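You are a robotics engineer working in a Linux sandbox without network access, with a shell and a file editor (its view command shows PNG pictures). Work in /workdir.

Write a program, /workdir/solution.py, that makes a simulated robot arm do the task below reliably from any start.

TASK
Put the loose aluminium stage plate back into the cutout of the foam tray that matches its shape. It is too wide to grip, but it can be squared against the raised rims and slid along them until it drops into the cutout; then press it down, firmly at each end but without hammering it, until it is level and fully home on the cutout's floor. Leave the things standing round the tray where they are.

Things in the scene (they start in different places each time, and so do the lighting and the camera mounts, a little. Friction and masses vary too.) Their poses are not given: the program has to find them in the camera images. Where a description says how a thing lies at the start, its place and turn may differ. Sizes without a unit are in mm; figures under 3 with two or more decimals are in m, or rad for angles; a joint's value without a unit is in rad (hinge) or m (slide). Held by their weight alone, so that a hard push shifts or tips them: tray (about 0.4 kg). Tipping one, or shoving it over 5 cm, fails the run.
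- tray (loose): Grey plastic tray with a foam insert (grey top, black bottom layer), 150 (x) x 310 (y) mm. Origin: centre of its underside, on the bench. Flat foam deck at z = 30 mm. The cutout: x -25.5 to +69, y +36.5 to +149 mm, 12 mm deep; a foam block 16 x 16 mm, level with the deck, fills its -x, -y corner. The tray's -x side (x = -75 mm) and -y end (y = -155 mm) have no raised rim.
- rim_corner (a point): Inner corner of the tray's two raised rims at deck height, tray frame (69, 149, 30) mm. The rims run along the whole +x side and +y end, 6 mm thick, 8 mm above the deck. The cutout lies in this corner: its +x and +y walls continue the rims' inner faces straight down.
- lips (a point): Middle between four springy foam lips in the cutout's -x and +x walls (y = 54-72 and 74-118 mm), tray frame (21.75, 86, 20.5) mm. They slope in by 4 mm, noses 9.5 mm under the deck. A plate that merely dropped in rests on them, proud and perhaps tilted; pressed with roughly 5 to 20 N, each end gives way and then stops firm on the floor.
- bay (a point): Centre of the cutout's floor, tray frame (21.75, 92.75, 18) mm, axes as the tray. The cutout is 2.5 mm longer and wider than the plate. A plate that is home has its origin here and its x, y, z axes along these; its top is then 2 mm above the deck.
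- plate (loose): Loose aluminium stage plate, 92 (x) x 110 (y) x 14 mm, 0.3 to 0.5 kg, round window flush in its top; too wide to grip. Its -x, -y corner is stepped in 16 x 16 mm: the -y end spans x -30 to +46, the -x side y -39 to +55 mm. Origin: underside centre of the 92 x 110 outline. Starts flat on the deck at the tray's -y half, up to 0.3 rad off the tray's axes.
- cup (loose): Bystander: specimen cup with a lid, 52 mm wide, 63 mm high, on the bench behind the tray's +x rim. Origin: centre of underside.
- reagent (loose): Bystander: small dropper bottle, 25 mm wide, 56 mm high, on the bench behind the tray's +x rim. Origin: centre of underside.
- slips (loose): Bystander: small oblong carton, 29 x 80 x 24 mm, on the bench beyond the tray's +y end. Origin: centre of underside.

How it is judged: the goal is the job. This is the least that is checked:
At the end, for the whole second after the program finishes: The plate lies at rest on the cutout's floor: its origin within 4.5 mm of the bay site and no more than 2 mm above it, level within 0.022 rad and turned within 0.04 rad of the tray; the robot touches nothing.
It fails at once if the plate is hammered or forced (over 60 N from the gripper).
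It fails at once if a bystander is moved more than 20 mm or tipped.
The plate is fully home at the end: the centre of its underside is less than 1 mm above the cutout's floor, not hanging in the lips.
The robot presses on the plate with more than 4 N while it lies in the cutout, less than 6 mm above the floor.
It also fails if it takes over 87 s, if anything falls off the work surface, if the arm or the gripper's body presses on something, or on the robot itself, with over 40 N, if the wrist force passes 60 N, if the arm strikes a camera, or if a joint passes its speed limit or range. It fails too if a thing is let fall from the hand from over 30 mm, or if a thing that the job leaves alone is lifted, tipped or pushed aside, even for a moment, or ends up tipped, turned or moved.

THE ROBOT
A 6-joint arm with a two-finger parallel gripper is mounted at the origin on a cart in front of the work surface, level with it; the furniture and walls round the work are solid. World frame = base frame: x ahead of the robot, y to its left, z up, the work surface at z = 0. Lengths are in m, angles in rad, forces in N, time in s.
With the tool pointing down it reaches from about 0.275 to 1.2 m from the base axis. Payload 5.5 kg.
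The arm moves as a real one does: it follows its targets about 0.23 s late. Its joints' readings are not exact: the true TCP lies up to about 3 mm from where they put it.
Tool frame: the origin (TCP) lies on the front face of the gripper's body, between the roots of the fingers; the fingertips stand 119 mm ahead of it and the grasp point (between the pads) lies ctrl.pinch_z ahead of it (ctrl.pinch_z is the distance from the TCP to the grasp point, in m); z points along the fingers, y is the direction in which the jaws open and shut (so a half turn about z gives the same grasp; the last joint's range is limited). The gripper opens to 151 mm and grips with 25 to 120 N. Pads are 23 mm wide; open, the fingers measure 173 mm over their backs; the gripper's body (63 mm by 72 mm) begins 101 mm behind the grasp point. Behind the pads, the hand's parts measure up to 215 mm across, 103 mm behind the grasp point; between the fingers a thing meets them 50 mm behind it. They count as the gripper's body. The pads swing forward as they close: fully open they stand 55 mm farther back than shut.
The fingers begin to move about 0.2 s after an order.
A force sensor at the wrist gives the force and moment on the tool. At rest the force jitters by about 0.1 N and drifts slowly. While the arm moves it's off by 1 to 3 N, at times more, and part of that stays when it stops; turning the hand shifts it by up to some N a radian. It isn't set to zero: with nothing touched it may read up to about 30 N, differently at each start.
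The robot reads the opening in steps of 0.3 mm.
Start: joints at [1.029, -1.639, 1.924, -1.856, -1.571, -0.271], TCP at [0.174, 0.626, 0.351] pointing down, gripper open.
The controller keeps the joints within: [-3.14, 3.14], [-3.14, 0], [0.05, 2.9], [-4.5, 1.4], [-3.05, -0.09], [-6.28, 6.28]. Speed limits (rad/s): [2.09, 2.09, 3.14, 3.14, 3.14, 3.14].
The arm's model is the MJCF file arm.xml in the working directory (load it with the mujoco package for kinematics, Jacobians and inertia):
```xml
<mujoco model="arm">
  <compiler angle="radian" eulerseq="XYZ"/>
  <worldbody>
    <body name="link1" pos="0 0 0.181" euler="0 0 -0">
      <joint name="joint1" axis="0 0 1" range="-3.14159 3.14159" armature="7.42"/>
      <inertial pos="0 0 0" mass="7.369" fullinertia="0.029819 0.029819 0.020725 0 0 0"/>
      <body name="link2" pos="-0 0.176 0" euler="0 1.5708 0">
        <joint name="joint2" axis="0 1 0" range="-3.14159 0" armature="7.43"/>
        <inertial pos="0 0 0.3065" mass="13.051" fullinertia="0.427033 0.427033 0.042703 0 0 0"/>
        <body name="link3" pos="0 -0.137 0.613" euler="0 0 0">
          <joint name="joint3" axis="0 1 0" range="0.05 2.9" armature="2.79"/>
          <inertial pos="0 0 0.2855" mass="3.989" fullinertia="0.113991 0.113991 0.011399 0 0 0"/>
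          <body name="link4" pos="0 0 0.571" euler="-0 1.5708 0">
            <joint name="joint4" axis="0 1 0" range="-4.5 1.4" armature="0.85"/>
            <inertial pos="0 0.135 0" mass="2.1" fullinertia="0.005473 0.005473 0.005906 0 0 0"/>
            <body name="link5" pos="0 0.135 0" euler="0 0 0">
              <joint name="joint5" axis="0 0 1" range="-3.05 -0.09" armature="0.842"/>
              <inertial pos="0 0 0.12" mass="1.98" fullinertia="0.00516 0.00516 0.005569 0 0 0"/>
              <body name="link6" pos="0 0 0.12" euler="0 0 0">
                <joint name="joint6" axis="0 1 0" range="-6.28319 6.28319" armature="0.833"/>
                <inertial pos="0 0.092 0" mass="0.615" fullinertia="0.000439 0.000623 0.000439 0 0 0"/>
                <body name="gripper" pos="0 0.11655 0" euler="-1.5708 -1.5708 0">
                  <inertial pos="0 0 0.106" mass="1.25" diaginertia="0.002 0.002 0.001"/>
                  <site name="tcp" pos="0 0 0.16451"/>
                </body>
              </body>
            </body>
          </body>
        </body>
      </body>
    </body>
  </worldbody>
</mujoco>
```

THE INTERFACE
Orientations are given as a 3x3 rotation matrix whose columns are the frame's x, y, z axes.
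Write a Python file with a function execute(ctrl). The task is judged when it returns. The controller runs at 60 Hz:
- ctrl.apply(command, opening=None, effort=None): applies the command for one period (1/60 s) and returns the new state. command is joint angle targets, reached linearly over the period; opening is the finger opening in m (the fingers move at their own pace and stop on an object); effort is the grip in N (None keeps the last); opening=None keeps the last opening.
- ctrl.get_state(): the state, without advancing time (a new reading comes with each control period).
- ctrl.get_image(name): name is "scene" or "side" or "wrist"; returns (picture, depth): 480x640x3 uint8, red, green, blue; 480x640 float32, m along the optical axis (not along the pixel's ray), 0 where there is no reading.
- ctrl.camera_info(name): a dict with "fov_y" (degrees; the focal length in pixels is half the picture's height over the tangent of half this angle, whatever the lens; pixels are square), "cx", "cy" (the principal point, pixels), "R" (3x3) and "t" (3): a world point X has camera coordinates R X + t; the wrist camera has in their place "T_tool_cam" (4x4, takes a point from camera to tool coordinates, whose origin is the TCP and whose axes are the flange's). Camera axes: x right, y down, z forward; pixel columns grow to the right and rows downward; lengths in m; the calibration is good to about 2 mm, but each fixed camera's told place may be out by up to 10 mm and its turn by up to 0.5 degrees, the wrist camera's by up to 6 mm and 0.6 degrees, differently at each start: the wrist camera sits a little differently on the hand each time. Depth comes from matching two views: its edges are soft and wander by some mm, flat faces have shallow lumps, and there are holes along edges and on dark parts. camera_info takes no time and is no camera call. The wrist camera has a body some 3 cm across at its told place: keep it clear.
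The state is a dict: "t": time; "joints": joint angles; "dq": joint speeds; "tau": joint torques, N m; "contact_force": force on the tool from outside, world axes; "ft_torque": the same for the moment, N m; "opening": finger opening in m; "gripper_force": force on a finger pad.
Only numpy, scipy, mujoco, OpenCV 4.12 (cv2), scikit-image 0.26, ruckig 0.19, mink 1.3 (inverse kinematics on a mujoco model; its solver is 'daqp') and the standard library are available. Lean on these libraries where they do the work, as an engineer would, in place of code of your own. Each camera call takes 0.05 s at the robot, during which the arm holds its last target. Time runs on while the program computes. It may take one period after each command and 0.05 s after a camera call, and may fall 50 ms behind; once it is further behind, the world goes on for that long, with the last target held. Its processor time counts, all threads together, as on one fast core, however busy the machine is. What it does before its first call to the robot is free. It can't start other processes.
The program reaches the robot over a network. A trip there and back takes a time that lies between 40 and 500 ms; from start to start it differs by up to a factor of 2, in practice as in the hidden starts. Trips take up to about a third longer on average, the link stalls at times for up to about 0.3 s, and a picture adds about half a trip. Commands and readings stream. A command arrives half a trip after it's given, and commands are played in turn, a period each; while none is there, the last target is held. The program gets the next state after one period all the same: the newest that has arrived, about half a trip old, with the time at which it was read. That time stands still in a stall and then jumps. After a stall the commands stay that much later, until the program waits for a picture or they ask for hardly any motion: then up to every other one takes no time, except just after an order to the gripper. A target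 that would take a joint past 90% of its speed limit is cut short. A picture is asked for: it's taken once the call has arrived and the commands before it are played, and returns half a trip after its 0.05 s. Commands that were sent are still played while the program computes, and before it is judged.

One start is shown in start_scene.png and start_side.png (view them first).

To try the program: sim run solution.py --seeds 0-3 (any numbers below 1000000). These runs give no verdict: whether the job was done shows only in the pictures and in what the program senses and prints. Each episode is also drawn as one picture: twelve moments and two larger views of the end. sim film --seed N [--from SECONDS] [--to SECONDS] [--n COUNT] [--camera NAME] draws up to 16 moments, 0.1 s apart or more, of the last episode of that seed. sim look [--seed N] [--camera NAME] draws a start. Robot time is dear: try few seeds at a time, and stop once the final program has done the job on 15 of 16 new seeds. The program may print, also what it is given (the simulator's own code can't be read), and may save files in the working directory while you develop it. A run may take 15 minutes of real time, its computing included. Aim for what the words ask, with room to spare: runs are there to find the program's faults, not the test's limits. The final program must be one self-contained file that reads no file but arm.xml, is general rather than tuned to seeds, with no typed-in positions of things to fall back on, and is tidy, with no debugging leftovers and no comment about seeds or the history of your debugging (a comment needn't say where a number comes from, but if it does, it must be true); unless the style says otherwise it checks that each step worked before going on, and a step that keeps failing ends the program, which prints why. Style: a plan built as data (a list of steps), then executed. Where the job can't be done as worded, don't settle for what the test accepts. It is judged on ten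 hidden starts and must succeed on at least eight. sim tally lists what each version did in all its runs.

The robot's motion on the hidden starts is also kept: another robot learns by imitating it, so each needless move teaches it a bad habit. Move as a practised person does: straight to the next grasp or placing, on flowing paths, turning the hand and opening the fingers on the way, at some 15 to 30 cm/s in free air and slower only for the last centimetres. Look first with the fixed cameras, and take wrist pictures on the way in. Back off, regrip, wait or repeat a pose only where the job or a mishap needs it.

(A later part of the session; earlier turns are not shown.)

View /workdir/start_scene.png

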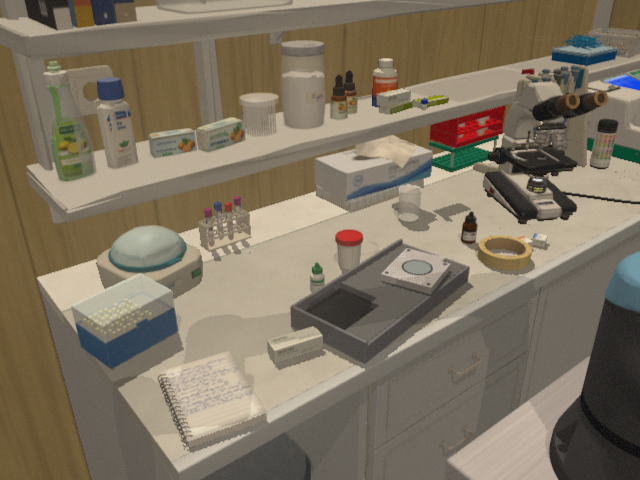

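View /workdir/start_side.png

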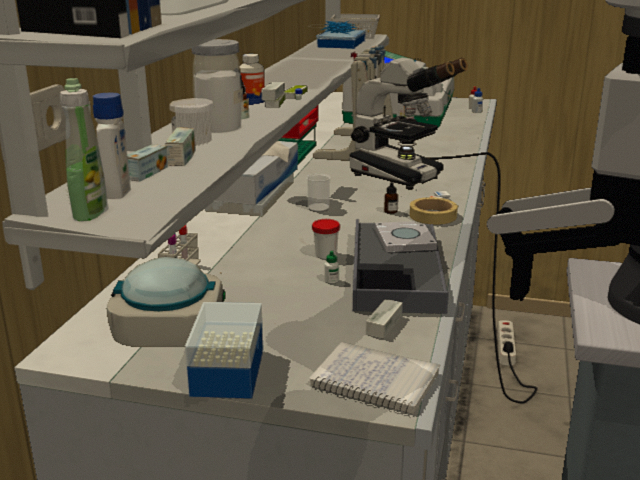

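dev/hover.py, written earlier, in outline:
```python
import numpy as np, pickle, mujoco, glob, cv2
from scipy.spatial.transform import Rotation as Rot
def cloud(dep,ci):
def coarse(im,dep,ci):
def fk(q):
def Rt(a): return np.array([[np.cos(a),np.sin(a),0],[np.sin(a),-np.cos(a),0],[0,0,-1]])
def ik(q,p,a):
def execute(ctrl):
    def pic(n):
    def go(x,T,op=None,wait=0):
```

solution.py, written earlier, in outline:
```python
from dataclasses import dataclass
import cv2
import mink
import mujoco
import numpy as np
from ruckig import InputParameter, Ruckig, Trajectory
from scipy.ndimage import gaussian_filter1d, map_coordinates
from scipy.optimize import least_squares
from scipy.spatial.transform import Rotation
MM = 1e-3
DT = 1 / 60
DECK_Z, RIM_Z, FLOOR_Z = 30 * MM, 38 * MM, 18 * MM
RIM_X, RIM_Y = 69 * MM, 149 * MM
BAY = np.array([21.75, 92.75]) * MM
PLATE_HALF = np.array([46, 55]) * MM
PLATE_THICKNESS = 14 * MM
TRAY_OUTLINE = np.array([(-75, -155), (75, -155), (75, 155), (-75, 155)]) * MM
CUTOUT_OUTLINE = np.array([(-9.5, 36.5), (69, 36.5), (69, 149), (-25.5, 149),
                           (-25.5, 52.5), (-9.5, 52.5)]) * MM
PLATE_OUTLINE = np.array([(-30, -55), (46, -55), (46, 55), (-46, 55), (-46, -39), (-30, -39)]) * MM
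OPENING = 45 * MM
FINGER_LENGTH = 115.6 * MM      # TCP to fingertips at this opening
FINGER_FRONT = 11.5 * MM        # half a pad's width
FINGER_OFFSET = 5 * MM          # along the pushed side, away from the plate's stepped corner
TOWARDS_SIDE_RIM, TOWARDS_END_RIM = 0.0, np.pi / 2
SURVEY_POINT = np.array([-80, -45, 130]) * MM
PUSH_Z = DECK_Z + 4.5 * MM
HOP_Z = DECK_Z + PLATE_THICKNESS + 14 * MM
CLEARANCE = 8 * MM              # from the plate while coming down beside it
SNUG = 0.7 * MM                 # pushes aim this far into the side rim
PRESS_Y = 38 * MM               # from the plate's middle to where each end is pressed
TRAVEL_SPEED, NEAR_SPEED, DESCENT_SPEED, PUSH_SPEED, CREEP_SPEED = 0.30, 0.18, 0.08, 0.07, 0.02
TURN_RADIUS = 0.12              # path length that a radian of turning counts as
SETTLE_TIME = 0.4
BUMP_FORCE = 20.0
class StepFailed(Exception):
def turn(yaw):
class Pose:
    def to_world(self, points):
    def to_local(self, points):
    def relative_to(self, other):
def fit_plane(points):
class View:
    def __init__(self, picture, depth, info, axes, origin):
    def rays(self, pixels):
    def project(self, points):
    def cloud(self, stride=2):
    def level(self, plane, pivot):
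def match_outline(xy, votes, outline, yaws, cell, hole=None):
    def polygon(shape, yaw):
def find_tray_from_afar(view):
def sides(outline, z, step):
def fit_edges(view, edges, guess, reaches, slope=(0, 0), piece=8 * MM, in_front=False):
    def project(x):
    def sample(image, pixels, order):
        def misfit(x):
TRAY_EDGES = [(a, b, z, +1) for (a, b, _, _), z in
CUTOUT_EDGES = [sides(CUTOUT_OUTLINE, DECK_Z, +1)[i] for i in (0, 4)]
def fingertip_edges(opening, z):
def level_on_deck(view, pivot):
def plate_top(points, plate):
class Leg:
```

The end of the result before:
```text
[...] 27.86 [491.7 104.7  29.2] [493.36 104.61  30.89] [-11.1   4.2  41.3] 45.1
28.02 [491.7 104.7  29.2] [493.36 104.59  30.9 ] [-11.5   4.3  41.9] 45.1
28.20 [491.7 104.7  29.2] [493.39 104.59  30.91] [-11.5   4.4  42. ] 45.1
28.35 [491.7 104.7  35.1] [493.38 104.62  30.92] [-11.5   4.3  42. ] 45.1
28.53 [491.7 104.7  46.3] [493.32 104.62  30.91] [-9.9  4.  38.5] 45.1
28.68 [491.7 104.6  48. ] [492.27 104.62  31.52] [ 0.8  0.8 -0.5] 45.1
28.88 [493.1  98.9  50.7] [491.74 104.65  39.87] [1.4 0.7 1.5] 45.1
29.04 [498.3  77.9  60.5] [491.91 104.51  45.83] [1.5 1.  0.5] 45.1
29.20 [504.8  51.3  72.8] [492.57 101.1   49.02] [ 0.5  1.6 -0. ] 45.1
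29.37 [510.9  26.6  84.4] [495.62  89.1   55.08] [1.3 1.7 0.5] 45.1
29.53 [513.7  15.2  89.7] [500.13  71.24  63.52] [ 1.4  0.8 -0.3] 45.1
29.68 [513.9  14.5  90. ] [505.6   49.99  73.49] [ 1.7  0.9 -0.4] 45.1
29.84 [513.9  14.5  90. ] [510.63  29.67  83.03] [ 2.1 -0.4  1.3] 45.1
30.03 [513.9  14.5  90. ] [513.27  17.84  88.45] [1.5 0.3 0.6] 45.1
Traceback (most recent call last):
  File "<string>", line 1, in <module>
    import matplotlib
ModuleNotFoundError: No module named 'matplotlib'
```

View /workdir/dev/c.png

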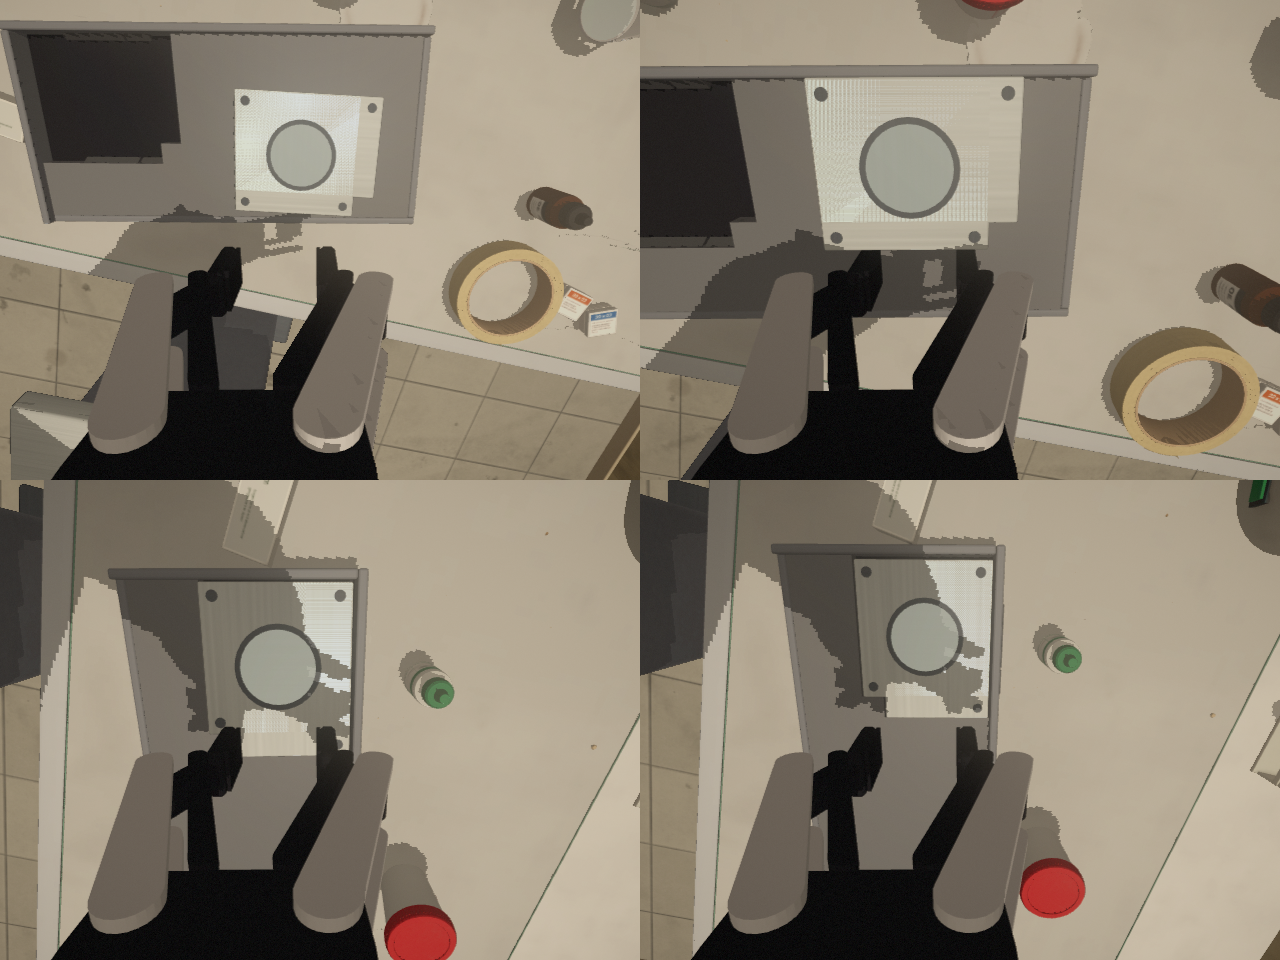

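```bash
cd /workdir; cat > dev/k.py <<'E'
import pickle,sys,numpy as np,mujoco
sys.path.insert(0,'dev');from hover import fk,ik,m,D
L,P=pickle.load(open(sys.argv[1],'rb'));f0=P[2][3]['contact_force']
for tg,h,s in L[::6]:
    F=s['contact_force']-f0
    if F[2]>20 and abs(s['dq']).max()<.004 and tg[2]<h[2]:
        qc=ik(s['joints'],tg[:3]+[0,0,.1156],tg[3]);fk(s['joints']);J=np.zeros((3,6));mujoco.mj_jac(m,D,J,None,h[:3],m.nbody-1)
        print(round(s['t'],2),np.round((s['joints']-qc)*1e3,2),np.round(J.T@F,1),np.round(J[2],2))
E
python dev/k.py dev/run_224.pkl
cat > dev/e.py <<'E'
import pickle,sys,numpy as np
sys.path.insert(0,'.');import solution as S
from solution import *
L,P=pickle.load(open(sys.argv[1],'rb'))
class C:
    def get_state(s):return P[0][3]
    def camera_info(s,n):return P[0][2]
job=Job(C());arm=job.arm
for i,(im,dep,ci,s,tg,k) in enumerate(P[:2]):
    arm.state=s;ax,o=arm.tool();v=View(im,dep,ci,ax@job.mount[0],o+ax@job.mount[1]);level_on_deck(v,arm.hand()[:3])
    if i==0: job.calibrate_mount(v);tray=Pose(np.array([.501,-.029]),.231);pl=[-.0172,-.064]
    else: pl=[.023,-.0624]
    z0=v.origin[2]
    for dz in (0,1,2,3):
        v.origin[2]=z0+dz*1e-3;v.dbg=[]
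        t,a=fit_edges(v,TRAY_EDGES+CUTOUT_EDGES,tray,(6,3,2));p,b=fit_edges(v,sides(PLATE_OUTLINE,.044,-1),Pose(t.to_world(pl),t.yaw-.04*(i==0)),(6,3,2))
        print(i,dz,np.round(t.xy*1e3,1),round(t.yaw,4),np.round(p.relative_to(t).xy*1e3,1),[ (round(np.median(d[2]),2),round(np.median(abs(d[2])),2)) for d in v.dbg])
E
python dev/e.py dev/run_224.pkl
```

```text
20.98 [ 0.21 -1.3  -2.07  0.62  0.18 -0.06] [  2.6 -15.8 -11.8   0.2   0.5  -0. ] [ 0.   -0.48 -0.56 -0.12  0.    0.  ]
21.1 [ 0.25 -1.23 -1.98  0.51  0.14 -0.06] [  2.8 -16.9 -12.1   0.5   0.4  -0. ] [ 0.   -0.48 -0.56 -0.12  0.    0.  ]
21.2 [ 0.16 -1.11 -2.    0.19  0.18 -0.03] [  2.5 -16.  -12.4  -0.1   0.5  -0. ] [ 0.   -0.48 -0.56 -0.12  0.    0.  ]
21.3 [ 0.16 -1.12 -2.    0.2   0.11 -0.03] [  2.5 -16.1 -12.4  -0.1   0.5  -0. ] [ 0.   -0.48 -0.56 -0.12  0.    0.  ]
21.41 [ 0.17 -1.16 -1.98  0.14  0.18 -0.02] [  2.5 -16.1 -12.4  -0.1   0.5  -0. ] [ 0.   -0.48 -0.56 -0.12  0.    0.  ]
21.47 [ 0.14 -1.1  -2.01  0.12  0.15  0.01] [  2.5 -16.1 -12.4  -0.1   0.5  -0. ] [ 0.   -0.48 -0.56 -0.12  0.    0.  ]
21.58 [ 0.18 -0.95 -1.86 -0.09  0.15 -0.05] [  2.5 -16.2 -12.5  -0.1   0.5  -0. ] [ 0.   -0.48 -0.56 -0.12  0.    0.  ]
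27.7 [ 0.16 -1.25 -2.2   0.42  0.27  0.17] [  2.8 -16.4 -13.1  -0.2   0.7  -0. ] [ 0.   -0.47 -0.56 -0.12  0.    0.  ]
27.77 [ 0.18 -1.23 -2.15  0.41  0.23  0.12] [  3.  -17.1 -13.3   0.    0.7  -0. ] [ 0.   -0.47 -0.56 -0.12  0.    0.  ]
27.89 [ 0.17 -1.2  -2.19  0.36  0.24  0.17] [  3.1 -17.5 -13.5   0.1   0.8  -0. ] [ 0.   -0.47 -0.56 -0.12  0.    0.  ]
27.98 [ 0.2  -1.24 -2.12  0.33  0.2   0.18] [  3.1 -17.6 -13.6   0.1   0.7  -0. ] [ 0.   -0.47 -0.56 -0.12  0.    0.  ]
28.09 [ 0.17 -1.23 -2.18  0.35  0.24  0.15] [  3.1 -17.7 -13.5   0.2   0.7  -0. ] [ 0.   -0.47 -0.56 -0.12  0.    0.  ]
28.2 [ 0.2  -1.16 -2.13  0.21  0.19  0.15] [  3.2 -17.7 -13.6   0.1   0.8  -0. ] [ 0.   -0.47 -0.56 -0.12  0.    0.  ]
finger Pose(xy=array([-0.00322109,  0.00468311]), yaw=np.float64(0.002582449016838878)) 1.0
0 0 [501.1 -28.9] 0.2314 [-17.2 -63.8] [(np.float64(0.26), np.float64(0.26)), (np.float64(0.59), np.float64(0.59))]
0 1 [501.2 -28.9] 0.2315 [-17.2 -63.4] [(np.float64(0.25), np.float64(0.25)), (np.float64(0.4), np.float64(0.4))]
0 2 [501.2 -28.6] 0.2315 [-17.2 -63.7] [(np.float64(-0.25), np.float64(0.25)), (np.float64(0.24), np.float64(0.24))]
0 3 [501.1 -27.9] 0.2315 [-17.4 -64.4] [(np.float64(-0.33), np.float64(0.33)), (np.float64(0.01), np.float64(0.02))]
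1 0 [502.  -27.4] 0.2367 [ 22.7 -61.4] [(np.float64(0.21), np.float64(0.27)), (np.float64(0.84), np.float64(0.84))]
1 1 [502.1 -27.5] 0.2373 [ 22.8 -61.6] [(np.float64(0.02), np.float64(0.23)), (np.float64(0.5), np.float64(0.5))]
1 2 [502.2 -28. ] 0.2379 [ 22.7 -61.1] [(np.float64(-0.18), np.float64(0.25)), (np.float64(0.03), np.float64(0.09))]
1 3 [502.4 -28.2] 0.2379 [ 22.6 -60.7] [(np.float64(-0.03), np.float64(0.24)), (np.float64(-0.3), np.float64(0.3))]
```

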